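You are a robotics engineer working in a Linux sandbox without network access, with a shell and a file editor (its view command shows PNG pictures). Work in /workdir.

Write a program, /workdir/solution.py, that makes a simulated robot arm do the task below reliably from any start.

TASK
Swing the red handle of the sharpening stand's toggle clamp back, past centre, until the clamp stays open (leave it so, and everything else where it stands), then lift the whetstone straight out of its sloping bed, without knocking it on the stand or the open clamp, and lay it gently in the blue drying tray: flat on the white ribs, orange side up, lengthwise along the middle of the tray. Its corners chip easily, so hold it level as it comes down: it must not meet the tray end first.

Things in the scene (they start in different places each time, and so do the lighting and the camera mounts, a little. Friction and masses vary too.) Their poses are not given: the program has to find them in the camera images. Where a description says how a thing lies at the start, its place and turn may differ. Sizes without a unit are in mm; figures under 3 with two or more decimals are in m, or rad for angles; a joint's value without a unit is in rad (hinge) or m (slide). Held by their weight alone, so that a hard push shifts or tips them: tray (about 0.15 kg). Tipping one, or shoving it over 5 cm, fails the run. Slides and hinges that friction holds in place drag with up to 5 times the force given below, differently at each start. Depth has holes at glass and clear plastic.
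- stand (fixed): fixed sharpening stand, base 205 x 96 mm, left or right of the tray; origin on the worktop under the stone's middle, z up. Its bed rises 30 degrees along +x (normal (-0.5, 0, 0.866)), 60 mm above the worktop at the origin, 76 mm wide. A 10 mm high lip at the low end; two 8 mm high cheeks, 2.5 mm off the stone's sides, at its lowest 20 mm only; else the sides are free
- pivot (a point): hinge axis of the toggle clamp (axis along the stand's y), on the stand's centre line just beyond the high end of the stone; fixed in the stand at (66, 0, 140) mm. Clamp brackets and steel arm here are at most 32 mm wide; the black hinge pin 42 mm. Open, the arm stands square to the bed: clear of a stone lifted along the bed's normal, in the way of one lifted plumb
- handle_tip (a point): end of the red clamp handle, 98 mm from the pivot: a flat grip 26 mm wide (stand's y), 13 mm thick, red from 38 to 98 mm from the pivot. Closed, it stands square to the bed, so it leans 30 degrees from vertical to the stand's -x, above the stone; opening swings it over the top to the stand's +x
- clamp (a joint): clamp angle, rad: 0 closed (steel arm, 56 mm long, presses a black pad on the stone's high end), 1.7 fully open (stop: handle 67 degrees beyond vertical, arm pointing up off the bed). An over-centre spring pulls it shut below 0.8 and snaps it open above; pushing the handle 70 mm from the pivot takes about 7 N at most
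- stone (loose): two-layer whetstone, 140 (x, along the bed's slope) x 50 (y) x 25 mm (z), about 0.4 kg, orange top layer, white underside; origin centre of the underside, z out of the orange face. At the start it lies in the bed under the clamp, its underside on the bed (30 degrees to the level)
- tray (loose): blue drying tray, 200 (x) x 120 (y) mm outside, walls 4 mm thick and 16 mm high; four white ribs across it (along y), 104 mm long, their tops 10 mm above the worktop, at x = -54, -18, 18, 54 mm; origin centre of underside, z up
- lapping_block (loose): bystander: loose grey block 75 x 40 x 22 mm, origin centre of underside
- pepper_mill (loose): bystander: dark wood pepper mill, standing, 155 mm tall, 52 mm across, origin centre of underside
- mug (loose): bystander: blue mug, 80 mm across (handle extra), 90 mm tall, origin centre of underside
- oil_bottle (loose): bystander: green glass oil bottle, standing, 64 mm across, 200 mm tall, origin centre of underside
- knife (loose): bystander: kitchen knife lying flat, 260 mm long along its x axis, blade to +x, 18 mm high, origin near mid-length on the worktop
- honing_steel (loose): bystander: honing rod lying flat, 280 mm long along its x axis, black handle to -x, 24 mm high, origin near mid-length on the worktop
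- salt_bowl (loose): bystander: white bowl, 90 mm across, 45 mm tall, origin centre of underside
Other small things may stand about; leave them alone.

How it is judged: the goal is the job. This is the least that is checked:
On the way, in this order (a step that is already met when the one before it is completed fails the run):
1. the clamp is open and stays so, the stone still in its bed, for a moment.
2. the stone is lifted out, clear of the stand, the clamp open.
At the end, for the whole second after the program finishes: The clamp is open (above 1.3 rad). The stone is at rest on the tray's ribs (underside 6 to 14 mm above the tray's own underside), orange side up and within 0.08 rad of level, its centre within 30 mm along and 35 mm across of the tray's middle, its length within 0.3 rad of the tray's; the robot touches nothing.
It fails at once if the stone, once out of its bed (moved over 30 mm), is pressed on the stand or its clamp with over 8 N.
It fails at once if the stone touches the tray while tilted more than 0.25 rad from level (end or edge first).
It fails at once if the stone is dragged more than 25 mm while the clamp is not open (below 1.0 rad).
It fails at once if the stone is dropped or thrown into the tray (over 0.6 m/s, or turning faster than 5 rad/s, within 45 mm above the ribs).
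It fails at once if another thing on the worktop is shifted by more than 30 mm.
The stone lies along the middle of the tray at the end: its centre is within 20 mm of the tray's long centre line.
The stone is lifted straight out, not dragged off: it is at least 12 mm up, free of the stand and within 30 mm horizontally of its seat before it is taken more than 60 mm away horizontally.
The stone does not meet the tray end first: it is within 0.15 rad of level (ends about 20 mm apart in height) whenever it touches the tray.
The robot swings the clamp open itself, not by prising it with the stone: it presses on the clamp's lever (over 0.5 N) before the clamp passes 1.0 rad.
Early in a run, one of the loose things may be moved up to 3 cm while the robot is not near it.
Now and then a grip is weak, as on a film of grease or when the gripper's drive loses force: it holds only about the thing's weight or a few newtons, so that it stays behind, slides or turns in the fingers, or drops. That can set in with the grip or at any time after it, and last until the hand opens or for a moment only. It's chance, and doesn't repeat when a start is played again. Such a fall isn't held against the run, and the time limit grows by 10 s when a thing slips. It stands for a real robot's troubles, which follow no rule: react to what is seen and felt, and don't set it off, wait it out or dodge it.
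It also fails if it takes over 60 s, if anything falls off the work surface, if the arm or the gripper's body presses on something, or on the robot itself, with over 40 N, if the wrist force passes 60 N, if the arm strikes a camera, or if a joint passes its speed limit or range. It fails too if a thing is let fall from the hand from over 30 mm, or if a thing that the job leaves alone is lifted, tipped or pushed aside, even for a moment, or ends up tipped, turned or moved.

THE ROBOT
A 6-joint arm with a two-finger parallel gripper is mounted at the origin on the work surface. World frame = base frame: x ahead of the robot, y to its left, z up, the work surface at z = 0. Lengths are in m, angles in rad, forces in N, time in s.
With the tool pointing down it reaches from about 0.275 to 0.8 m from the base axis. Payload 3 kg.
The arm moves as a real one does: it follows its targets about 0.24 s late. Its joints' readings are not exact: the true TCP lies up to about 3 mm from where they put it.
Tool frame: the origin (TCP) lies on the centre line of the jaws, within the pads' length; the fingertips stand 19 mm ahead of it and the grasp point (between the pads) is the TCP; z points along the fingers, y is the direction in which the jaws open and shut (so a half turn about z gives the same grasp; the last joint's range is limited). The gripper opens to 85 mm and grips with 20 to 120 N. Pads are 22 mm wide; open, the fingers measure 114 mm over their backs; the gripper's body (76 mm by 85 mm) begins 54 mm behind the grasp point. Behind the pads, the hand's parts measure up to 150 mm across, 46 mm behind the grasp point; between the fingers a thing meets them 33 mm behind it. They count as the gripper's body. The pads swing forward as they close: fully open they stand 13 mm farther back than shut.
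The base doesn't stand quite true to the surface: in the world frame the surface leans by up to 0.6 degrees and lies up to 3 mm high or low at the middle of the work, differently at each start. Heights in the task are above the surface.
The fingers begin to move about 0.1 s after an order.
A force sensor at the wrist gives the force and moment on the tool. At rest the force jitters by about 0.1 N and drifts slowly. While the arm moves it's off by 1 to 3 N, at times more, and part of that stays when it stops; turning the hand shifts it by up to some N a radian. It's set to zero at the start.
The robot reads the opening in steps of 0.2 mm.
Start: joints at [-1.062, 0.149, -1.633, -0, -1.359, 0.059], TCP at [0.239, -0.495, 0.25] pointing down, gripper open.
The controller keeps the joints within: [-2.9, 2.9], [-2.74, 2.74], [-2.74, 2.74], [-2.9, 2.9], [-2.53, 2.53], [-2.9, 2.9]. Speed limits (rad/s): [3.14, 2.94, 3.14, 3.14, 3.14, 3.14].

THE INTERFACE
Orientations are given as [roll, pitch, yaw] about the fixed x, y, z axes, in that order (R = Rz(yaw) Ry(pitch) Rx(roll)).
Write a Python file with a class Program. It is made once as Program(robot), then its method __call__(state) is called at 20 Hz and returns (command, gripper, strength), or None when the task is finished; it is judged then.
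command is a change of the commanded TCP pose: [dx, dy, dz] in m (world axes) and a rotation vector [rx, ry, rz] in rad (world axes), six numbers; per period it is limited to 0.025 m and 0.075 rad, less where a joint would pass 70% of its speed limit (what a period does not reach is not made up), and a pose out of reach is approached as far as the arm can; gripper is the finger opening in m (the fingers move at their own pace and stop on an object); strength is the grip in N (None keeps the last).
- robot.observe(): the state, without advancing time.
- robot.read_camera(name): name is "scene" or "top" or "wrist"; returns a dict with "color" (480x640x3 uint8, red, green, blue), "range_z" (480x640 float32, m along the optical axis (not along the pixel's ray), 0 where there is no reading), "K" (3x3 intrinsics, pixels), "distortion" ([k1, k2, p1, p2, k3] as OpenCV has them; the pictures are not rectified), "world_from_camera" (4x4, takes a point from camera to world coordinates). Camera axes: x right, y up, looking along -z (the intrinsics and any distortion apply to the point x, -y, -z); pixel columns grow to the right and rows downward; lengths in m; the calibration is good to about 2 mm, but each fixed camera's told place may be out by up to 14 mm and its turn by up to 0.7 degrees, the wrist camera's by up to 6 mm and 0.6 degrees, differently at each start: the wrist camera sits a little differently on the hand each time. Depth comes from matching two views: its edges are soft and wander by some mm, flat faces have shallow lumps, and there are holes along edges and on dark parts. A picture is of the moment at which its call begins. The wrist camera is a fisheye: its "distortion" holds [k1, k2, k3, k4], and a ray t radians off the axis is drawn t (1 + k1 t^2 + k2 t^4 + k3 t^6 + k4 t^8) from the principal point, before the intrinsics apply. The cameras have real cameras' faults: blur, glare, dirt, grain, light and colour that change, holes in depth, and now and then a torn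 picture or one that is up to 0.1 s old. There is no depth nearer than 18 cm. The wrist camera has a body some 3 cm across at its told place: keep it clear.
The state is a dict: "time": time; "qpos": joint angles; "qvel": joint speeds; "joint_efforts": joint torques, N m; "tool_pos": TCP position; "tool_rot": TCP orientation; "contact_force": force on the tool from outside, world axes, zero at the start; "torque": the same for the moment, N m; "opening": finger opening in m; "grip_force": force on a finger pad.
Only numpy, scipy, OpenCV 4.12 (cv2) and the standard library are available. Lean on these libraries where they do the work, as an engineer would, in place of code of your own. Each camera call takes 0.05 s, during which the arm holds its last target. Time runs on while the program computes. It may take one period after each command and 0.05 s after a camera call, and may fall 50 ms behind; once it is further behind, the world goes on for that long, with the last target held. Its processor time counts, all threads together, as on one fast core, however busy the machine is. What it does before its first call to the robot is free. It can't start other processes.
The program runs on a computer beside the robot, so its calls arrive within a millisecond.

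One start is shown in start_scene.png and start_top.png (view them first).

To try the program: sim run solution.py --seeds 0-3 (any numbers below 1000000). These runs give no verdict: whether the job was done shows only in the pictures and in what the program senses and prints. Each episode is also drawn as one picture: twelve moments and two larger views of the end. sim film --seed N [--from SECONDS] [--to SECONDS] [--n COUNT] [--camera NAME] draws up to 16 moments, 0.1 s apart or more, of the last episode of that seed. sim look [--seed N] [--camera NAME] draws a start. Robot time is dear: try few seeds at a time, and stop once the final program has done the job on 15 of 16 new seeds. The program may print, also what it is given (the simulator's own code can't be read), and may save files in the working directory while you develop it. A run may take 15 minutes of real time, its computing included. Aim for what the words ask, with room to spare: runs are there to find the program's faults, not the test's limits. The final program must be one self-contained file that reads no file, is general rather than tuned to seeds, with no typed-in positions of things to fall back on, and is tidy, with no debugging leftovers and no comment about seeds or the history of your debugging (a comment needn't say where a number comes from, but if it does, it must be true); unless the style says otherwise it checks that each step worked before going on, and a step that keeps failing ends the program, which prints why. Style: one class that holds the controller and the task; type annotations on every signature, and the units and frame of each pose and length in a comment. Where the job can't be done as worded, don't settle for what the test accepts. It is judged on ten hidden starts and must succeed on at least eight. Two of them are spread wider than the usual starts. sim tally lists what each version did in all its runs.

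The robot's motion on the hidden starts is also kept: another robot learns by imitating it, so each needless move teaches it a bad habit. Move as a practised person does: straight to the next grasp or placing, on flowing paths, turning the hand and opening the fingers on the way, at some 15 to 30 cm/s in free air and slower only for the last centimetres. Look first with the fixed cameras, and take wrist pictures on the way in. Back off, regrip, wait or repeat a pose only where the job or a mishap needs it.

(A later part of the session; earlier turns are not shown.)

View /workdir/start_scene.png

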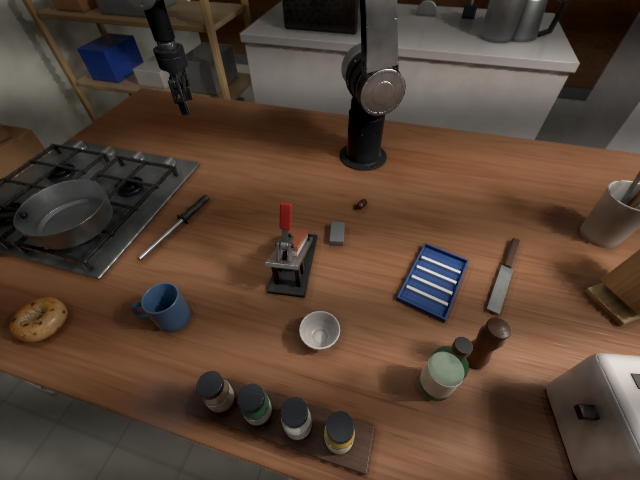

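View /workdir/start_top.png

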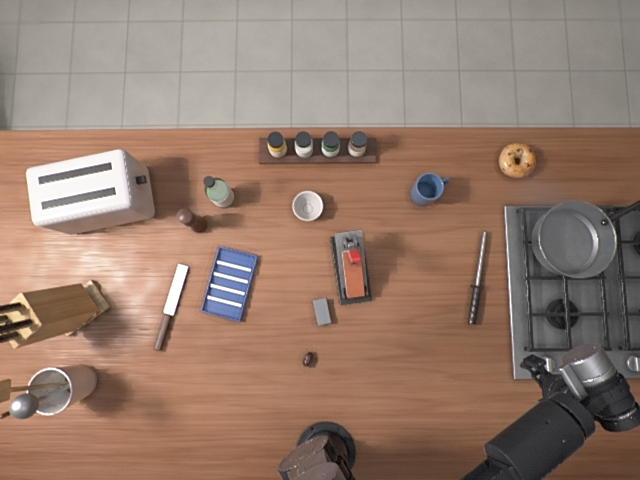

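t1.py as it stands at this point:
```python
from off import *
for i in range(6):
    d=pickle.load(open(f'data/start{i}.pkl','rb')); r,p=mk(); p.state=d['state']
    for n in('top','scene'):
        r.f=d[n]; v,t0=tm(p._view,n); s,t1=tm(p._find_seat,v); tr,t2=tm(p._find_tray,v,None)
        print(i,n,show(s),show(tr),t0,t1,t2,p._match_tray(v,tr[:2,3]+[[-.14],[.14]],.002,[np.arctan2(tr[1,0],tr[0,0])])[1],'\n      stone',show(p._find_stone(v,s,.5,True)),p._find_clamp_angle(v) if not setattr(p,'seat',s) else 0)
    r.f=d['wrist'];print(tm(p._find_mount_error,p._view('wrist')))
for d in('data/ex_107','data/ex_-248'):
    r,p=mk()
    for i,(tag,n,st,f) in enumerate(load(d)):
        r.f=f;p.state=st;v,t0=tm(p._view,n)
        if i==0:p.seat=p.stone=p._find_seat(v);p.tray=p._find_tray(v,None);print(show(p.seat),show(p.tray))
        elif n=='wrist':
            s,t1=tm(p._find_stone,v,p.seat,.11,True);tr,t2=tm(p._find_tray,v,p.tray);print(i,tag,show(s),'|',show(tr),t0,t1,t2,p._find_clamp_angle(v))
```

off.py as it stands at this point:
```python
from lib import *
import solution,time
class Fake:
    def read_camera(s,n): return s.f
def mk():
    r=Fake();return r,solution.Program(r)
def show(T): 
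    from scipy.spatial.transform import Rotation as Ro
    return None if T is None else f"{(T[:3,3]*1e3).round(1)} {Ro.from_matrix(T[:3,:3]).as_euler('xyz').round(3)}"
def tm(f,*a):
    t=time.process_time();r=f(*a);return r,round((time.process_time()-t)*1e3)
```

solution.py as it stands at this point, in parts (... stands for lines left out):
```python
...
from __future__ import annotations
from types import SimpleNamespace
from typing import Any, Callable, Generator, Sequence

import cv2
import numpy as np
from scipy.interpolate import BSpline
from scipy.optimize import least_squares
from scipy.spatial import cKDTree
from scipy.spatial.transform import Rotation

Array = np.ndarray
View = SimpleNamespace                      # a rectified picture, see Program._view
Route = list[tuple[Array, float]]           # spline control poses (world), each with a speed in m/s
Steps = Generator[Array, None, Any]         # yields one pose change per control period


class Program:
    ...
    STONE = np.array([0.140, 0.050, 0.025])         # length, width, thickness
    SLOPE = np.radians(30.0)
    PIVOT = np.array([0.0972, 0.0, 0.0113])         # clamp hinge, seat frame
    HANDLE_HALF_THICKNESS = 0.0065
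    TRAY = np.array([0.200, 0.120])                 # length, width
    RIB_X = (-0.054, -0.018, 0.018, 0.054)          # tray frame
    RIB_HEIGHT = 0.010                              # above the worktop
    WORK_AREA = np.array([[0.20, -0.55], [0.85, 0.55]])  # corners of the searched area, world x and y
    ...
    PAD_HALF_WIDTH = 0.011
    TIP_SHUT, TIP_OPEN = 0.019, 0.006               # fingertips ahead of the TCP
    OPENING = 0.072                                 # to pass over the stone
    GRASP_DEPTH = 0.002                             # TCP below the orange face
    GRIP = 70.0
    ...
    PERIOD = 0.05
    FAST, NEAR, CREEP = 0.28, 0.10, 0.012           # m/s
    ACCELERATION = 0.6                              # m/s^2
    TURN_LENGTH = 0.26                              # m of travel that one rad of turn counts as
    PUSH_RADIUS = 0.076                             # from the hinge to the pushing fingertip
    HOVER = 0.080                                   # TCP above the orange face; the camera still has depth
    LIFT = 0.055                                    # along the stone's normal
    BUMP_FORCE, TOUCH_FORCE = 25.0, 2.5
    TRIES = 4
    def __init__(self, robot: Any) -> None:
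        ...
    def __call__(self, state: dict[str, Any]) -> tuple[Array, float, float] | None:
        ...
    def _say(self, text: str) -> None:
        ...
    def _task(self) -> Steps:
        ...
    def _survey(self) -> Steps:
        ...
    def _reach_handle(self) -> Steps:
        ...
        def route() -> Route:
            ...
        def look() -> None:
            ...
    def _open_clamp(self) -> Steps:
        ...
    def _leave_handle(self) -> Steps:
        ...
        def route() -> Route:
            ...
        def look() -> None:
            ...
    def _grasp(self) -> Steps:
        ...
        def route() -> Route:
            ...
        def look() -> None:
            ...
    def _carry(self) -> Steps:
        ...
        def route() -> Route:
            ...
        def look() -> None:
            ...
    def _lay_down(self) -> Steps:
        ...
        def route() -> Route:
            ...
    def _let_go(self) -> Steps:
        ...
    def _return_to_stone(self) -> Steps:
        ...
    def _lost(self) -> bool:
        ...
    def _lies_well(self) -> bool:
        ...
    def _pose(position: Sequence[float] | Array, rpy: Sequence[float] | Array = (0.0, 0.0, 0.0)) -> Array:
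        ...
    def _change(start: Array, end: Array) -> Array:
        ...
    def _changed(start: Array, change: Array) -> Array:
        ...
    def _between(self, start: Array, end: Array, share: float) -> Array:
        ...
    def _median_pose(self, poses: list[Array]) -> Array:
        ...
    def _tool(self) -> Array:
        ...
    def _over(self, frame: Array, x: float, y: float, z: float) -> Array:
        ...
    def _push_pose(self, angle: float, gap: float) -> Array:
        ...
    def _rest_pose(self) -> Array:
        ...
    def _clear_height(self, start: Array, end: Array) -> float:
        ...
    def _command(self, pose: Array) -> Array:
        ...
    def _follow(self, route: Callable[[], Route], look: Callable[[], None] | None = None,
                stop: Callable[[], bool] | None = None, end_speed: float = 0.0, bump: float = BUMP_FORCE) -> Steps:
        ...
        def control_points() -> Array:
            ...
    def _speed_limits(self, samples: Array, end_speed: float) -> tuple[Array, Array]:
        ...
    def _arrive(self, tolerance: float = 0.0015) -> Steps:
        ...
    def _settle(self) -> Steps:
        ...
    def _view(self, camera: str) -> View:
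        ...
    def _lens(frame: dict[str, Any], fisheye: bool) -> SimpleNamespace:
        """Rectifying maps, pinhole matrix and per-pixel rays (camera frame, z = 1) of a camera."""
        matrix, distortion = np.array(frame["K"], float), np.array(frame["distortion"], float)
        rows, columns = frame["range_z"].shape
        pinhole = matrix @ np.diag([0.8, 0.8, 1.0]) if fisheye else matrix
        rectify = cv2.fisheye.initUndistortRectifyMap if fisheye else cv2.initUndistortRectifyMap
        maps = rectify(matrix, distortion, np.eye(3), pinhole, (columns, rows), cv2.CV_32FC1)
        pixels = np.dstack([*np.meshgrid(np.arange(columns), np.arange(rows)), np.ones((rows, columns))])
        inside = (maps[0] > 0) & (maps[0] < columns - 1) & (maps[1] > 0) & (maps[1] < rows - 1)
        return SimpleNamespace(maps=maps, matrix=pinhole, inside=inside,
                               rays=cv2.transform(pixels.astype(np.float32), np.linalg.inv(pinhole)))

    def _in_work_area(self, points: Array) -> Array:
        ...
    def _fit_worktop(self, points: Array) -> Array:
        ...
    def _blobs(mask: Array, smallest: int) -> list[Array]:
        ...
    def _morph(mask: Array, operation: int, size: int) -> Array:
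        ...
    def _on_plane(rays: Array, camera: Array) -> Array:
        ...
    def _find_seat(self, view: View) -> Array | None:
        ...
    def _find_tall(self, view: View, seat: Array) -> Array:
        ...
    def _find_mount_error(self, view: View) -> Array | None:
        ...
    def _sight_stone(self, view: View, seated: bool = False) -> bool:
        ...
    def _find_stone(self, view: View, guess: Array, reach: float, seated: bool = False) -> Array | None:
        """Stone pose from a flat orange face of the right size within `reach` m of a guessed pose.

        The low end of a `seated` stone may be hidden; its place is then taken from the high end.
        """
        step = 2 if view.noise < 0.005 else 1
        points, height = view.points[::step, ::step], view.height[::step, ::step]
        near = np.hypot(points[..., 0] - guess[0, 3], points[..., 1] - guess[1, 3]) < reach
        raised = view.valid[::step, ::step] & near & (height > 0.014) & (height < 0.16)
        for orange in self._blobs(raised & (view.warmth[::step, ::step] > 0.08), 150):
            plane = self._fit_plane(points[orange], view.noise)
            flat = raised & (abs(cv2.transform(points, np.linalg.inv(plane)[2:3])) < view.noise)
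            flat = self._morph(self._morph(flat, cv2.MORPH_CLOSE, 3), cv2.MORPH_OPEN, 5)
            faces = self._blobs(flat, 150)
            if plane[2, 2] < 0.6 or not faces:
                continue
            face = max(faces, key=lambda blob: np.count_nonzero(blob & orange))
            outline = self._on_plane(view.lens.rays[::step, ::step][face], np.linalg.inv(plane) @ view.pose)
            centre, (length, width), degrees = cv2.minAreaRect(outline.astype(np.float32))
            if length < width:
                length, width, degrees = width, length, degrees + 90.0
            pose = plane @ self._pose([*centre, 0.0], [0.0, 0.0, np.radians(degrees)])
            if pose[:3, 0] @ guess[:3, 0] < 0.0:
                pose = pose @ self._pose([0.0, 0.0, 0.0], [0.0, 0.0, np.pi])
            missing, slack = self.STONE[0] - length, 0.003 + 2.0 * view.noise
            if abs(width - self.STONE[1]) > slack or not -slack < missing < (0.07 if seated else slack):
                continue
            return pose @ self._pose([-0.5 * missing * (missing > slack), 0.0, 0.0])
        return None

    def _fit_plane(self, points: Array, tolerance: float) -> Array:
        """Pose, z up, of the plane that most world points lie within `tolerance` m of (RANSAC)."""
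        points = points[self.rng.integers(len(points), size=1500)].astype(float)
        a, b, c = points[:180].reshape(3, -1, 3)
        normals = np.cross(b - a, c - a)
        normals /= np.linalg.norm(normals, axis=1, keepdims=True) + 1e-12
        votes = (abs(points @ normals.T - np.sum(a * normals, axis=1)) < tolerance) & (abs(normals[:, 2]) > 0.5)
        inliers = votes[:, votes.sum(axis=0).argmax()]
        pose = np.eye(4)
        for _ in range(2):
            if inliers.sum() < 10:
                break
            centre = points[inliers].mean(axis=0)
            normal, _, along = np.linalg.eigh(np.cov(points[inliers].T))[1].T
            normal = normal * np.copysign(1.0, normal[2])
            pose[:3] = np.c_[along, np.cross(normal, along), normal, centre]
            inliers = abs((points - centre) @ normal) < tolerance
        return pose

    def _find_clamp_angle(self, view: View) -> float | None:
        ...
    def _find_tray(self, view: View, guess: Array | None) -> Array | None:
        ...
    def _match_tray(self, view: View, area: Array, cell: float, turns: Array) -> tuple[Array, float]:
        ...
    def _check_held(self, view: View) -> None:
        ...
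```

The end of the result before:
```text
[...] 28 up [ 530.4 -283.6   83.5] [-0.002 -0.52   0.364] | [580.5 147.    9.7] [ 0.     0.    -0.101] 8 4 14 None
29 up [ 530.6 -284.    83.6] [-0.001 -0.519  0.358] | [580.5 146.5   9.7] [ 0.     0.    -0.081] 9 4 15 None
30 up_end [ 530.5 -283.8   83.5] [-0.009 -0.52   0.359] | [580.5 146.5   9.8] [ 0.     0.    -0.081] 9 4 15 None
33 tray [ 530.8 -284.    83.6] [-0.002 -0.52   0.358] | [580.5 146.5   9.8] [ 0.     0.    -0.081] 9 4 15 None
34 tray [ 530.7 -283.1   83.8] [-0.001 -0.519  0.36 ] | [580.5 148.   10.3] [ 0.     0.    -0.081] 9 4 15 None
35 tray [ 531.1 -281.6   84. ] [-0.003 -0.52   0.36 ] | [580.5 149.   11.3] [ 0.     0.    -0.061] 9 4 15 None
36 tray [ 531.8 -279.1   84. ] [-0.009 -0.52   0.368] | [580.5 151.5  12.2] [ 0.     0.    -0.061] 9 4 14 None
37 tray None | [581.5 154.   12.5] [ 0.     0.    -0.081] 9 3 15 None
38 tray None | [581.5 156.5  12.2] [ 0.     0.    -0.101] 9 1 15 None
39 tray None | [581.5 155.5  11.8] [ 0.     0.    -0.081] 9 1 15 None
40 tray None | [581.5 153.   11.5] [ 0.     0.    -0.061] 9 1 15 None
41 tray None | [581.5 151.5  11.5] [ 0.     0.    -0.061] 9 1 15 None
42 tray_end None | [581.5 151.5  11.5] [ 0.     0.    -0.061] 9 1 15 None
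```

```bash
cd /workdir; python3 - <<'E'
s=open('solution.py').read()
s=s.replace("""        return SimpleNamespace(maps=maps, matrix=pinhole, inside=inside,
""","""        rim = cv2.erode(inside.astype(np.uint8), np.ones((13, 13), np.uint8), borderValue=0) == 0
        return SimpleNamespace(maps=maps, matrix=pinhole, inside=inside, rim=rim,
""")
s=s.replace("""& near & (height > 0.014) & (height < 0.16)
""","""& near & self._in_work_area(points) & (height > 0.014) & (height < 0.16)
""")
a=s.index("            outline = self._on_plane(view.lens.rays[::step"); b=s.index("            missing, slack =")
s=s[:a]+"""            if (face & view.lens.rim[::step, ::step]).any():
                continue
            spots = self._on_plane(view.lens.rays[::step, ::step][face], np.linalg.inv(plane) @ view.pose)
            rectangle, length, width = self._fit_rectangle(spots)
            pose = plane @ rectangle
            if pose[:3, 0] @ guess[:3, 0] < 0.0:
                pose = pose @ self._pose([0.0, 0.0, 0.0], [0.0, 0.0, np.pi])
"""+s[b:]
s=s.replace("""    def _fit_plane(""",'''    def _fit_rectangle(self, spots: Array) -> tuple[Array, float, float]:
        """Pose (x lengthwise), length and width (m) of the rectangle that points in a plane (x and y, m) fill."""
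        centre, (length, width), degrees = cv2.minAreaRect(spots.astype(np.float32))
        if length < width:
            length, width, degrees = width, length, degrees + 90.0
        rough = self._pose([*centre, 0.0], [0.0, 0.0, np.radians(degrees)])
        x, y = ((spots - centre) @ rough[:2, :2]).T
        left, right = (binned_statistic(x, y, side, bins=20).statistic for side in ("max", "min"))
        whole = abs(left - right - np.nanpercentile(left - right, 70)) < 0.003      # slices that nothing hides
        if whole.sum() < 6:
            return rough, length, width
        turn, shift = np.polyfit(np.linspace(-0.475, 0.475, 20)[whole] * length, 0.5 * (left + right)[whole], 1)
        return rough @ self._pose([0.0, shift, 0.0], [0.0, 0.0, turn]), length, np.mean((left - right)[whole])

    def _fit_plane(''')
s=s.replace("import Rotation\n","import Rotation\nfrom scipy.stats import binned_statistic\n")
open('solution.py','w').write(s)
E
OMP_NUM_THREADS=1 python3 t1.py | grep -E "^[0-9]+ (in|pre|up)" | cut -d'|' -f1 | grep -v None
cat > go.sh <<'E'
cat solution.py devtail.py > dev.py; sim run dev.py --seeds $1
E
sh go.sh 1-2
```

```text
10 in [462.4 120.1  80.8] [ 0.029 -0.521 -0.364] 
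11 in [461.8 120.7  80.1] [ 0.025 -0.521 -0.357] 
12 in [461.5 121.1  79.7] [ 0.013 -0.519 -0.335] 
13 in [461.8 121.4  79.5] [ 0.015 -0.52  -0.34 ] 
14 in [461.5 121.4  79.3] [ 0.006 -0.517 -0.331] 
15 in [460.6 121.1  78.7] [ 0.011 -0.52  -0.333] 
16 in_end [460.6 121.2  78.7] [ 0.005 -0.52  -0.33 ] 
19 pre [461.5 121.   79.2] [ 0.014 -0.52  -0.344] 
20 pre [461.2 121.4  79. ] [ 0.006 -0.52  -0.335] 
21 pre [461.2 121.3  78.9] [ 0.007 -0.52  -0.336] 
22 pre [461.4 121.   79.1] [ 0.007 -0.522 -0.334] 
23 pre_end [461.2 121.3  78.9] [ 0.011 -0.519 -0.334] 
26 up [461.2 121.1  79. ] [ 0.01  -0.521 -0.334] 
27 up [461.  121.4  78.8] [ 0.009 -0.521 -0.33 ] 
28 up [460.9 121.2  78.6] [ 0.012 -0.521 -0.334] 
29 up [460.4 121.3  78.2] [ 0.013 -0.521 -0.334] 
30 up_end [460.6 121.3  78.4] [ 0.013 -0.519 -0.337] 
8 in [ 532.9 -280.9   84.6] [-0.    -0.52   0.363] 
9 in [ 531.6 -281.9   83.9] [ 0.001 -0.522  0.369] 
10 in [ 532.1 -281.5   84.4] [-0.001 -0.518  0.36 ] 
11 in [ 531.3 -282.4   83.9] [-0.004 -0.522  0.364] 
12 in [ 531.3 -282.7   83.9] [-0.005 -0.521  0.365] 
13 in [ 531.  -283.    83.8] [-0.001 -0.52   0.353] 
14 in [ 530.  -284.1   83.1] [-0.002 -0.517  0.366] 
15 in [ 530.5 -283.9   83.5] [-0.001 -0.519  0.361] 
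16 in_end [ 530.2 -284.6   83.2] [-0.003 -0.517  0.371] 
19 pre [ 531.7 -283.8   84. ] [-0.006 -0.52   0.366] 
20 pre [ 531.  -283.8   83.7] [-0.002 -0.521  0.364] 
21 pre [ 530.8 -284.    83.6] [-0.003 -0.519  0.363] 
22 pre [ 530.5 -283.8   83.5] [-0.006 -0.519  0.361] 
23 pre_end [ 530.6 -284.    83.6] [-0.002 -0.519  0.361] 
26 up [ 530.5 -283.8   83.6] [-0.001 -0.519  0.36 ] 
27 up [ 531.  -283.9   83.8] [ 0.003 -0.519  0.357] 
28 up [ 530.5 -283.9   83.5] [ 0.    -0.52   0.359] 
29 up [ 530.6 -284.    83.6] [-0.002 -0.519  0.359] 
30 up_end [ 530.5 -283.8   83.5] [-0.01  -0.52   0.361] 
seed 1: ran (8.25 s)
  peaks (forces smoothed over 0.04 s; joint_speed as a share of its limit): {'wrist_N': 23.45, 'joint_speed': 0.32}
  printed:
      5.1 s  the clamp is open (1.71 rad)
      7.0 s  giving up: no recovery
    data/r_536_-285_15326 mount [4.6 3.4 1. ]
seed 2: ran (9.1 s)
  peaks (forces smoothed over 0.04 s; joint_speed as a share of its limit): {'wrist_N': 41.77, 'joint_speed': 0.33}
  printed:
      6.0 s  the clamp is open (1.71 rad)
      7.8 s  giving up: no recovery
    data/r_466_120_15326 mount [ 6.9 -1.4 -1.4]
seed 1 drawn, picture: /workdir/pics/film_12_1.png
seed 2 drawn, picture: /workdir/pics/film_12_2.png
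2 run
```

```bash
cd /workdir; cat > lg.py <<'E'
from off import *
import sys
d=glob.glob('data/'+sys.argv[1]+'*')[-1]; t0,t1=float(sys.argv[2]),float(sys.argv[3]); k=int(sys.argv[4]) if len(sys.argv)>4 else 1
log,said=pickle.load(open(d+'/log.pkl','rb')); np.set_printoptions(precision=1,suppress=True,floatmode='fixed')
P=solution.Program; prev=None
for st,tg,g,ph,cpu,seat,stone,tray,held in log[::k]:
    T=P._pose(st['tool_pos'],st['tool_rot']); F=tray if ph in('_lay_down',) else seat
    v=0 if prev is None else np.linalg.norm(T[:3,3]-prev[1])/(st['time']-prev[0]); prev=(st['time'],T[:3,3])
    if t0<=st['time']<=t1:
        print(f"{st['time']:.2f} {ph:13s}",(np.linalg.inv(F)@T)[:3,3]*1e3,(np.linalg.inv(F)@tg)[:3,3]*1e3,'F',st['contact_force']@F[:3,:3],f"v{v*100:.0f} o{st['opening']*1e3:.1f} g{st['grip_force']:.0f} cpu{cpu*1e3:.0f}")
E
python3 lg.py r_466 2.5 9; python3 lg.py r_536 5.5 9
```

View /workdir/pics/film_12_2.png

```text
2.55 _reach_handle [  22.9 -136.8  138.6] [ 12.2 -77.9 135.4] F [-0.4 -0.1  1.1] v22 o0.0 g0 cpu0
2.60 _reach_handle [  20.8 -126.7  138.9] [ 12.6 -64.8 134.2] F [0.2 0.4 0.3] v21 o0.0 g0 cpu1
2.65 _reach_handle [  19.1 -117.1  139.2] [ 14.0 -52.2 132.6] F [-0.6  0.2 -0.2] v19 o0.0 g0 cpu0
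2.70 _reach_handle [  17.8 -107.8  138.9] [ 16.3 -40.6 130.5] F [-0.3 -0.5  0.4] v20 o0.0 g0 cpu25
2.80 _reach_handle [ 13.4 -87.9 135.8] [ 19.6 -30.0 128.0] F [-1.6 -0.1 -1.0] v21 o0.0 g0 cpu1
2.85 _reach_handle [ 12.2 -78.3 134.3] [ 23.6 -21.4 125.4] F [-1.2  0.5  0.2] v19 o0.0 g0 cpu0
2.90 _reach_handle [ 12.1 -69.1 133.3] [ 28.2 -14.4 122.6] F [-1.6  0.6  0.4] v18 o0.0 g0 cpu0
2.95 _reach_handle [ 13.7 -60.6 132.2] [ 33.7  -9.5 119.5] F [-0.3 -0.3  0.5] v19 o0.0 g0 cpu40
3.05 _reach_handle [ 18.4 -42.2 129.4] [ 39.7  -5.2 116.3] F [ 0.4 -0.3  0.3] v19 o0.0 g0 cpu0
3.10 _reach_handle [ 20.8 -34.4 127.6] [ 45.9  -2.3 113.1] F [-0.2  1.0 -0.1] v17 o0.0 g0 cpu0
3.15 _reach_handle [ 23.2 -28.1 125.7] [ 51.7  -0.8 110.2] F [0.3 0.2 0.5] v14 o0.0 g0 cpu0
3.20 _reach_handle [ 27.3 -23.3 123.8] [ 57.5  -0.8 107.7] F [-0.6 -0.2  0.7] v13 o0.0 g0 cpu31
3.30 _reach_handle [ 35.1 -12.4 119.7] [ 60.2  -0.5 106.3] F [ 0.4 -0.0  0.3] v14 o0.0 g0 cpu0
3.35 _open_clamp   [ 38.8  -7.9 117.7] [ 65.4  -0.3 106.3] F [0.8 0.3 0.4] v12 o0.0 g0 cpu0
3.40 _open_clamp   [ 42.4  -4.9 115.8] [ 71.0  -0.2 106.3] F [-0.2  0.4  0.4] v10 o0.0 g0 cpu0
3.45 _open_clamp   [ 46.5  -3.0 113.8] [ 76.9  -0.1 106.2] F [-0.6  0.8  0.5] v10 o0.0 g0 cpu1
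3.50 _open_clamp   [ 51.1  -1.7 112.0] [ 83.2  -0.0 106.2] F [-0.3  0.4  0.4] v10 o0.0 g0 cpu1
3.55 _open_clamp   [ 56.3  -1.0 110.6] [ 89.6   0.0 106.0] F [-0.1  0.8 -0.1] v11 o0.0 g0 cpu0
3.60 _open_clamp   [ 62.1  -0.7 109.6] [ 96.1   0.0 105.4] F [-0.4  0.1  0.4] v12 o0.0 g0 cpu0
3.65 _open_clamp   [ 68.6  -0.7 108.9] [102.5  -0.0 104.3] F [-0.0 -0.4 -0.1] v13 o0.0 g0 cpu0
3.70 _open_clamp   [ 75.0  -0.6 108.4] [108.8  -0.0 102.6] F [ 0.4 -0.4  0.3] v13 o0.0 g0 cpu0
3.75 _open_clamp   [ 80.5  -0.5 107.8] [114.9  -0.0 100.4] F [-8.0 -0.5 10.4] v11 o-0.0 g4 cpu0
3.80 _open_clamp   [ 85.9  -0.4 107.1] [120.8  -0.0  97.7] F [-8.1  0.9 11.1] v11 o-0.0 g4 cpu0
3.85 _open_clamp   [ 92.1  -0.4 106.5] [126.5  -0.0  94.5] F [-7.1 -0.6 13.0] v13 o-0.0 g4 cpu0
3.90 _open_clamp   [ 98.7  -0.3 105.6] [131.8   0.0  90.8] F [-6.1 -0.8 10.1] v13 o-0.0 g4 cpu1
3.95 _open_clamp   [105.1  -0.3 104.2] [136.8   0.0  86.7] F [-4.5 -0.6  8.1] v13 o-0.0 g4 cpu0
4.00 _open_clamp   [111.3  -0.3 102.3] [141.4   0.0  82.0] F [-4.0 -0.2  7.1] v13 o-0.0 g3 cpu1
4.05 _open_clamp   [117.3  -0.3  99.9] [145.5   0.0  77.1] F [-2.7 -1.1  4.7] v13 o-0.0 g3 cpu0
4.10 _open_clamp   [123.1  -0.3  97.0] [148.8   0.0  72.9] F [-2.7 -1.1  4.9] v13 o-0.0 g2 cpu1
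4.15 _open_clamp   [128.6  -0.3  93.7] [151.0   0.0  70.0] F [-2.6 -1.0  5.1] v13 o-0.0 g2 cpu0
4.20 _open_clamp   [133.8  -0.2  89.9] [152.2   0.0  68.2] F [-0.7 -1.7  5.2] v13 o-0.0 g2 cpu0
4.25 _open_clamp   [138.6  -0.2  85.7] [152.6   0.0  67.7] F [ 0.4 -1.0  3.8] v13 o-0.0 g1 cpu0
4.30 _open_clamp   [142.6  -0.1  81.4] [152.9   0.0  67.3] F [0.7 0.0 2.0] v12 o-0.0 g1 cpu1
4.35 _open_clamp   [145.7  -0.1  77.3] [152.9   0.0  68.8] F [-0.1  0.3  0.4] v10 o-0.0 g0 cpu0
4.40 _open_clamp   [147.8  -0.3  73.9] [152.9   0.0  71.8] F [-0.3  0.1  0.1] v8 o0.0 g0 cpu0
4.45 _open_clamp   [149.2  -0.6  71.4] [152.7   0.0  76.3] F [-0.1  0.6  0.0] v6 o0.0 g0 cpu1
4.50 _open_clamp   [150.2  -0.8  70.0] [152.2   0.0  82.3] F [-0.3  0.5  0.5] v4 o0.0 g0 cpu1
4.55 _open_clamp   [151.0  -0.7  69.8] [151.1   0.0  89.7] F [-0.2  0.2 -0.2] v2 o0.0 g0 cpu0
4.60 _open_clamp   [151.6  -0.3  70.2] [149.0   0.0  98.4] F [0.1 0.2 0.4] v2 o0.0 g0 cpu0
4.65 _open_clamp   [151.9  -0.1  70.8] [145.6  -0.0 106.9] F [ 0.4  0.6 -0.2] v1 o0.0 g0 cpu2
4.70 _open_clamp   [151.8  -1.5  73.1] [141.5   0.0 113.6] F [ 0.5 -0.4 -0.5] v5 o0.0 g0 cpu0
4.75 _open_clamp   [151.7  -2.8  78.1] [136.6   0.0 118.9] F [ 0.3 -0.1 -1.0] v10 o0.0 g0 cpu0
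4.80 _open_clamp   [151.9  -2.8  85.5] [130.8  -0.0 122.9] F [-0.1  0.4 -1.0] v15 o0.0 g0 cpu0
4.85 _open_clamp   [152.4  -1.5  94.5] [124.2   0.0 125.7] F [0.2 1.0 0.0] v18 o0.0 g0 cpu0
4.90 _open_clamp   [151.7  -0.2 103.1] [116.3  -0.0 127.3] F [0.7 0.1 0.6] v17 o0.0 g0 cpu2
4.95 _open_clamp   [148.9   0.4 110.2] [106.9  -0.0 127.9] F [0.3 0.2 0.2] v15 o0.0 g0 cpu27
5.05 _open_clamp   [138.5   1.0 120.1] [ 95.9   0.0 128.4] F [-0.6  0.1  0.6] v14 o0.0 g0 cpu0
5.10 _open_clamp   [132.3   1.2 123.2] [ 83.4   0.0 128.7] F [ 0.6 -0.2 -0.7] v14 o0.0 g0 cpu1
5.15 _open_clamp   [125.7   1.3 125.2] [ 69.4   0.0 128.7] F [-0.1 -0.5  0.3] v14 o6.0 g0 cpu0
5.20 _open_clamp   [118.4   1.0 126.4] [ 56.5  -0.0 128.4] F [ 0.3  0.1 -0.6] v15 o13.3 g0 cpu39
5.30 _open_clamp   [100.2   0.9 128.0] [ 45.0   0.0 128.0] F [-0.8  0.4 -0.3] v18 o28.4 g0 cpu1
5.35 _open_clamp   [ 90.8   0.8 128.5] [ 35.1   0.0 127.3] F [-0.5  0.4 -0.2] v19 o35.7 g0 cpu0
5.40 _open_clamp   [ 82.0   0.9 129.0] [ 26.8   0.0 125.7] F [-0.4  1.1  0.6] v18 o43.2 g0 cpu0
5.45 _open_clamp   [ 72.9   1.1 129.3] [ 19.7   0.1 123.0] F [ 0.0 -0.2  0.4] v18 o50.8 g0 cpu38
5.55 _open_clamp   [ 53.7   1.1 128.8] [ 13.7   0.3 119.3] F [-1.0  0.3  0.8] v19 o65.2 g0 cpu0
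5.60 _open_clamp   [ 45.3   1.0 128.2] [  8.7   0.4 114.4] F [-0.7  1.0  1.1] v17 o71.4 g0 cpu0
5.65 _open_clamp   [ 38.2   0.8 127.4] [  4.7   0.5 108.3] F [-0.6  0.5  0.3] v14 o72.0 g0 cpu0
5.70 _open_clamp   [ 31.7   0.4 126.1] [  1.7   0.4 100.7] F [0.3 0.5 0.4] v13 o72.0 g0 cpu37
5.80 _open_clamp   [ 19.8  -0.9 120.9] [-0.3  0.4 91.4] F [-0.4  0.0 -0.4] v13 o72.0 g0 cpu0
5.85 _open_clamp   [ 15.7  -0.5 118.1] [-1.0  0.3 83.0] F [-0.5 -0.4  0.4] v10 o72.0 g0 cpu0
5.90 _open_clamp   [ 12.9   0.2 115.2] [-1.1  0.3 80.1] F [ 0.3 -0.4  0.7] v8 o72.0 g0 cpu0
5.95 _grasp        [ 10.6   0.9 111.0] [-1.1  0.3 72.6] F [-0.0 -0.6  0.6] v10 o72.0 g0 cpu27
6.05 _grasp        [ 4.6  3.1 99.5] [-1.1  0.3 65.2] F [-0.6  0.4  1.4] v13 o72.0 g0 cpu0
6.10 _grasp        [ 2.3  3.4 94.1] [-1.1  0.3 57.9] F [-0.9  0.3  0.2] v12 o72.0 g0 cpu0
6.15 _grasp        [ 0.9  3.3 88.9] [-1.2  0.3 50.9] F [-0.7  0.8  0.6] v11 o72.0 g0 cpu1
6.20 _grasp        [ 0.4  3.1 83.4] [-1.2  0.3 44.1] F [-0.2  0.6  0.1] v11 o72.0 g0 cpu33
6.30 _grasp        [-0.0  3.1 71.2] [-1.3  0.3 37.6] F [ 0.5  0.3 -0.3] v12 o72.0 g0 cpu0
6.35 _grasp        [-0.3  2.9 65.4] [-1.3  0.3 31.5] F [-0.5  1.4  0.5] v12 o72.0 g0 cpu0
6.40 _grasp        [-0.6  2.5 59.9] [-1.4  0.3 25.9] F [-0.6 -0.2  0.3] v11 o72.0 g0 cpu0
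6.45 _grasp        [-0.5  2.2 54.4] [-1.4  0.3 20.7] F [0.6 0.3 0.5] v11 o72.0 g0 cpu1
6.50 _grasp        [-0.5  2.0 48.7] [-1.4  0.3 15.9] F [ 0.3 -0.1  0.4] v11 o72.0 g0 cpu0
6.55 _grasp        [-0.7  1.8 42.9] [-1.4  0.3 11.6] F [ 0.5  0.4 -0.3] v12 o72.0 g0 cpu1
6.60 _grasp        [-1.1  1.4 37.1] [-1.4  0.3  7.7] F [-0.1 -0.7  0.0] v12 o72.0 g0 cpu0
6.65 _grasp        [-1.6  1.0 31.3] [-1.4  0.3  4.2] F [-0.6 -0.4 -0.5] v12 o72.0 g0 cpu0
6.70 _grasp        [-2.1  0.5 25.8] [-1.4  0.3  1.1] F [-0.2  0.8 -0.5] v11 o72.0 g0 cpu0
6.75 _grasp        [-2.7 -0.1 20.5] [-1.4  0.3 -1.1] F [ 0.6  0.9 -0.2] v11 o72.0 g0 cpu1
6.80 _grasp        [-3.4 -0.8 15.5] [-1.4  0.3 -1.7] F [ 0.6  1.1 -0.4] v10 o72.0 g0 cpu0
6.85 _grasp        [-4.0 -1.6 10.9] [-1.4  0.3 -1.9] F [0.5 0.4 0.3] v9 o72.0 g0 cpu1
6.90 _grasp        [-4.5 -2.2  6.9] [-1.4  0.3 -1.9] F [-0.1 -0.1  0.3] v8 o72.0 g0 cpu0
6.95 _grasp        [-4.3 -2.2  3.9] [-1.4  0.3 -1.9] F [-0.0  0.2  0.1] v6 o72.0 g0 cpu0
7.00 _grasp        [-3.7 -1.8  1.8] [-1.4  0.3 -1.9] F [ 0.3  0.2 -0.2] v4 o72.0 g0 cpu0
7.05 _grasp        [-3.0 -1.4  0.6] [-1.4  0.3 -1.9] F [-0.1  0.4  0.2] v3 o72.0 g0 cpu0
7.10 _grasp        [-2.3 -1.0 -0.2] [-1.4  0.3 -1.9] F [-0.0  0.2  0.4] v2 o72.0 g0 cpu0
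7.15 _grasp        [-1.9 -0.7 -0.6] [-1.4  0.3 -1.9] F [0.3 0.3 0.3] v1 o72.0 g0 cpu0
7.20 _grasp        [-1.6 -0.5 -0.9] [-1.4  0.3 -1.9] F [-0.0  0.1  0.4] v1 o72.0 g0 cpu0
7.25 _grasp        [-1.4 -0.3 -1.0] [-1.4  0.3 -1.9] F [-0.2  0.0  0.5] v1 o72.0 g0 cpu0
7.30 _grasp        [-1.2 -0.2 -1.1] [-1.4  0.3 -1.9] F [-0.1  0.1  0.5] v0 o72.0 g0 cpu0
7.35 _grasp        [-1.1 -0.0 -1.2] [-1.4  0.3 -1.9] F [-0.3  0.2  0.3] v0 o66.2 g0 cpu0
7.40 _grasp        [-1.1  0.0 -1.2] [-1.4  0.3 -1.9] F [-0.2  0.2  0.4] v0 o59.1 g0 cpu0
7.45 _grasp        [-1.1  0.0 -1.3] [-1.4  0.3 -1.9] F [-0.2  0.1  0.3] v0 o51.5 g0 cpu0
7.50 _carry        [-0.8  0.3 -1.1] [-1.4  0.3 -0.4] F [-17.0  -6.6  53.6] v1 o48.8 g67 cpu2
7.55 _carry        [-0.6  0.5 -1.0] [-1.4  0.3  2.3] F [-12.0  -4.8  39.0] v1 o48.8 g66 cpu0
7.60 _carry        [-0.6  0.5 -1.0] [-1.3  0.3  5.3] F [-12.2  -4.7  39.1] v0 o48.8 g66 cpu2
7.65 _carry        [-0.6  0.5 -1.0] [-1.2  0.3  8.5] F [-12.1  -4.8  39.0] v0 o48.8 g66 cpu0
7.70 _carry        [-0.6  0.5 -1.0] [-1.2  0.3 12.0] F [-12.1  -4.6  39.0] v0 o48.8 g66 cpu0
7.75 _carry        [-0.4  0.5 -0.8] [-0.4  0.5 -0.8] F [-4.0  1.4  2.4] v1 o48.4 g72 cpu0
7.80               [0.3 0.2 0.0] [-0.4  0.5 -0.8] F [-1.9  0.5 -3.4] v2 o48.4 g73 cpu0
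5.50 _grasp        [-1.1 -2.2 64.0] [-1.2 -0.0 31.4] F [0.2 0.8 0.3] v12 o72.0 g0 cpu0
5.55 _grasp        [-1.2 -1.6 58.4] [-1.3  0.0 25.7] F [1.1 0.8 0.4] v11 o72.0 g0 cpu1
5.60 _grasp        [-1.1 -1.0 52.8] [-1.4  0.0 20.5] F [ 0.4  1.8 -0.0] v11 o72.0 g0 cpu1
5.65 _grasp        [-1.2 -0.6 47.0] [-1.4  0.1 15.8] F [ 0.7  1.1 -0.4] v12 o72.0 g0 cpu0
5.70 _grasp        [-1.4 -0.1 41.1] [-1.5  0.1 11.4] F [-0.1  1.1  0.1] v12 o72.0 g0 cpu0
5.75 _grasp        [-1.9  0.5 35.1] [-1.5  0.1  7.6] F [ 0.7  2.3 -0.3] v12 o72.0 g0 cpu0
5.80 _grasp        [-2.5  1.2 29.2] [-1.5  0.1  4.1] F [ 0.5  1.2 -0.0] v12 o72.0 g0 cpu1
5.85 _grasp        [-3.2  2.0 23.5] [-1.5  0.1  1.0] F [0.3 1.2 0.1] v11 o72.0 g0 cpu0
5.90 _grasp        [-4.0  2.7 18.2] [-1.6  0.1 -1.1] F [-0.2  2.0  0.0] v11 o72.0 g0 cpu0
5.95 _grasp        [-4.2  3.0 13.6] [-1.6  0.1 -1.7] F [-0.4  1.7 -0.1] v9 o72.0 g0 cpu0
6.00 _grasp        [-3.8  2.5  9.8] [-1.6  0.1 -1.9] F [-0.2  0.9  0.8] v8 o72.0 g0 cpu1
6.05 _grasp        [-3.2  1.9  6.6] [-1.6  0.1 -1.9] F [0.8 0.6 0.5] v7 o72.0 g0 cpu0
6.10 _grasp        [-2.6  1.3  4.0] [-1.6  0.1 -1.9] F [0.5 1.4 0.2] v5 o72.0 g0 cpu0
6.15 _grasp        [-2.3  1.0  2.1] [-1.6  0.1 -1.9] F [ 0.5  1.3 -0.1] v4 o72.0 g0 cpu0
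6.20 _grasp        [-2.1  0.8  0.7] [-1.6  0.1 -1.9] F [0.4 1.6 0.3] v3 o72.0 g0 cpu0
6.25 _grasp        [-1.9  0.6 -0.1] [-1.6  0.1 -1.9] F [0.5 1.5 0.4] v2 o72.0 g0 cpu0
6.30 _grasp        [-1.7  0.4 -0.6] [-1.6  0.1 -1.9] F [0.3 1.3 0.1] v1 o72.0 g0 cpu0
6.35 _grasp        [-1.5  0.2 -0.8] [-1.6  0.1 -1.9] F [0.1 1.3 0.2] v1 o72.0 g0 cpu0
6.40 _grasp        [-1.4  0.1 -1.0] [-1.6  0.1 -1.9] F [0.4 1.4 0.4] v0 o72.0 g0 cpu0
6.45 _grasp        [-1.3 -0.0 -1.0] [-1.6  0.1 -1.9] F [0.3 1.3 0.2] v0 o66.2 g0 cpu0
6.50 _grasp        [-1.3 -0.1 -1.1] [-1.6  0.1 -1.9] F [0.3 1.2 0.3] v0 o59.1 g0 cpu0
6.55 _grasp        [-1.3 -0.1 -1.2] [-1.6  0.1 -1.9] F [0.4 1.4 0.3] v0 o51.5 g0 cpu0
6.60 _carry        [-1.1 -0.6 -0.8] [-1.5  0.1 -0.4] F [-7.9  4.0 24.9] v1 o48.6 g72 cpu0
6.65 _carry        [-0.8 -0.7 -0.8] [-1.5  0.0  2.3] F [-4.1  2.9 15.1] v1 o48.6 g71 cpu0
6.70 _carry        [-0.8 -0.7 -0.8] [-1.4 -0.1  5.2] F [-4.4  2.6 15.1] v0 o48.6 g71 cpu2
6.75 _carry        [-0.8 -0.7 -0.8] [-1.4 -0.1  8.5] F [-4.4  2.7 15.1] v0 o48.6 g71 cpu0
6.80 _carry        [-0.8 -0.7 -0.8] [-1.3 -0.2 11.9] F [-4.5  2.7 15.0] v0 o48.6 g71 cpu1
6.85 _carry        [-0.8 -0.7 -0.8] [-1.3 -0.3 15.6] F [-4.4  2.6 15.2] v0 o48.6 g71 cpu0
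6.90 _carry        [-0.6 -0.7 -0.7] [-0.6 -0.7 -0.7] F [-2.3  0.6 -4.1] v0 o48.4 g73 cpu0
6.95               [ 0.1 -0.4  0.3] [-0.6 -0.7 -0.7] F [-3.1  1.1 -4.0] v3 o48.4 g73 cpu0
```

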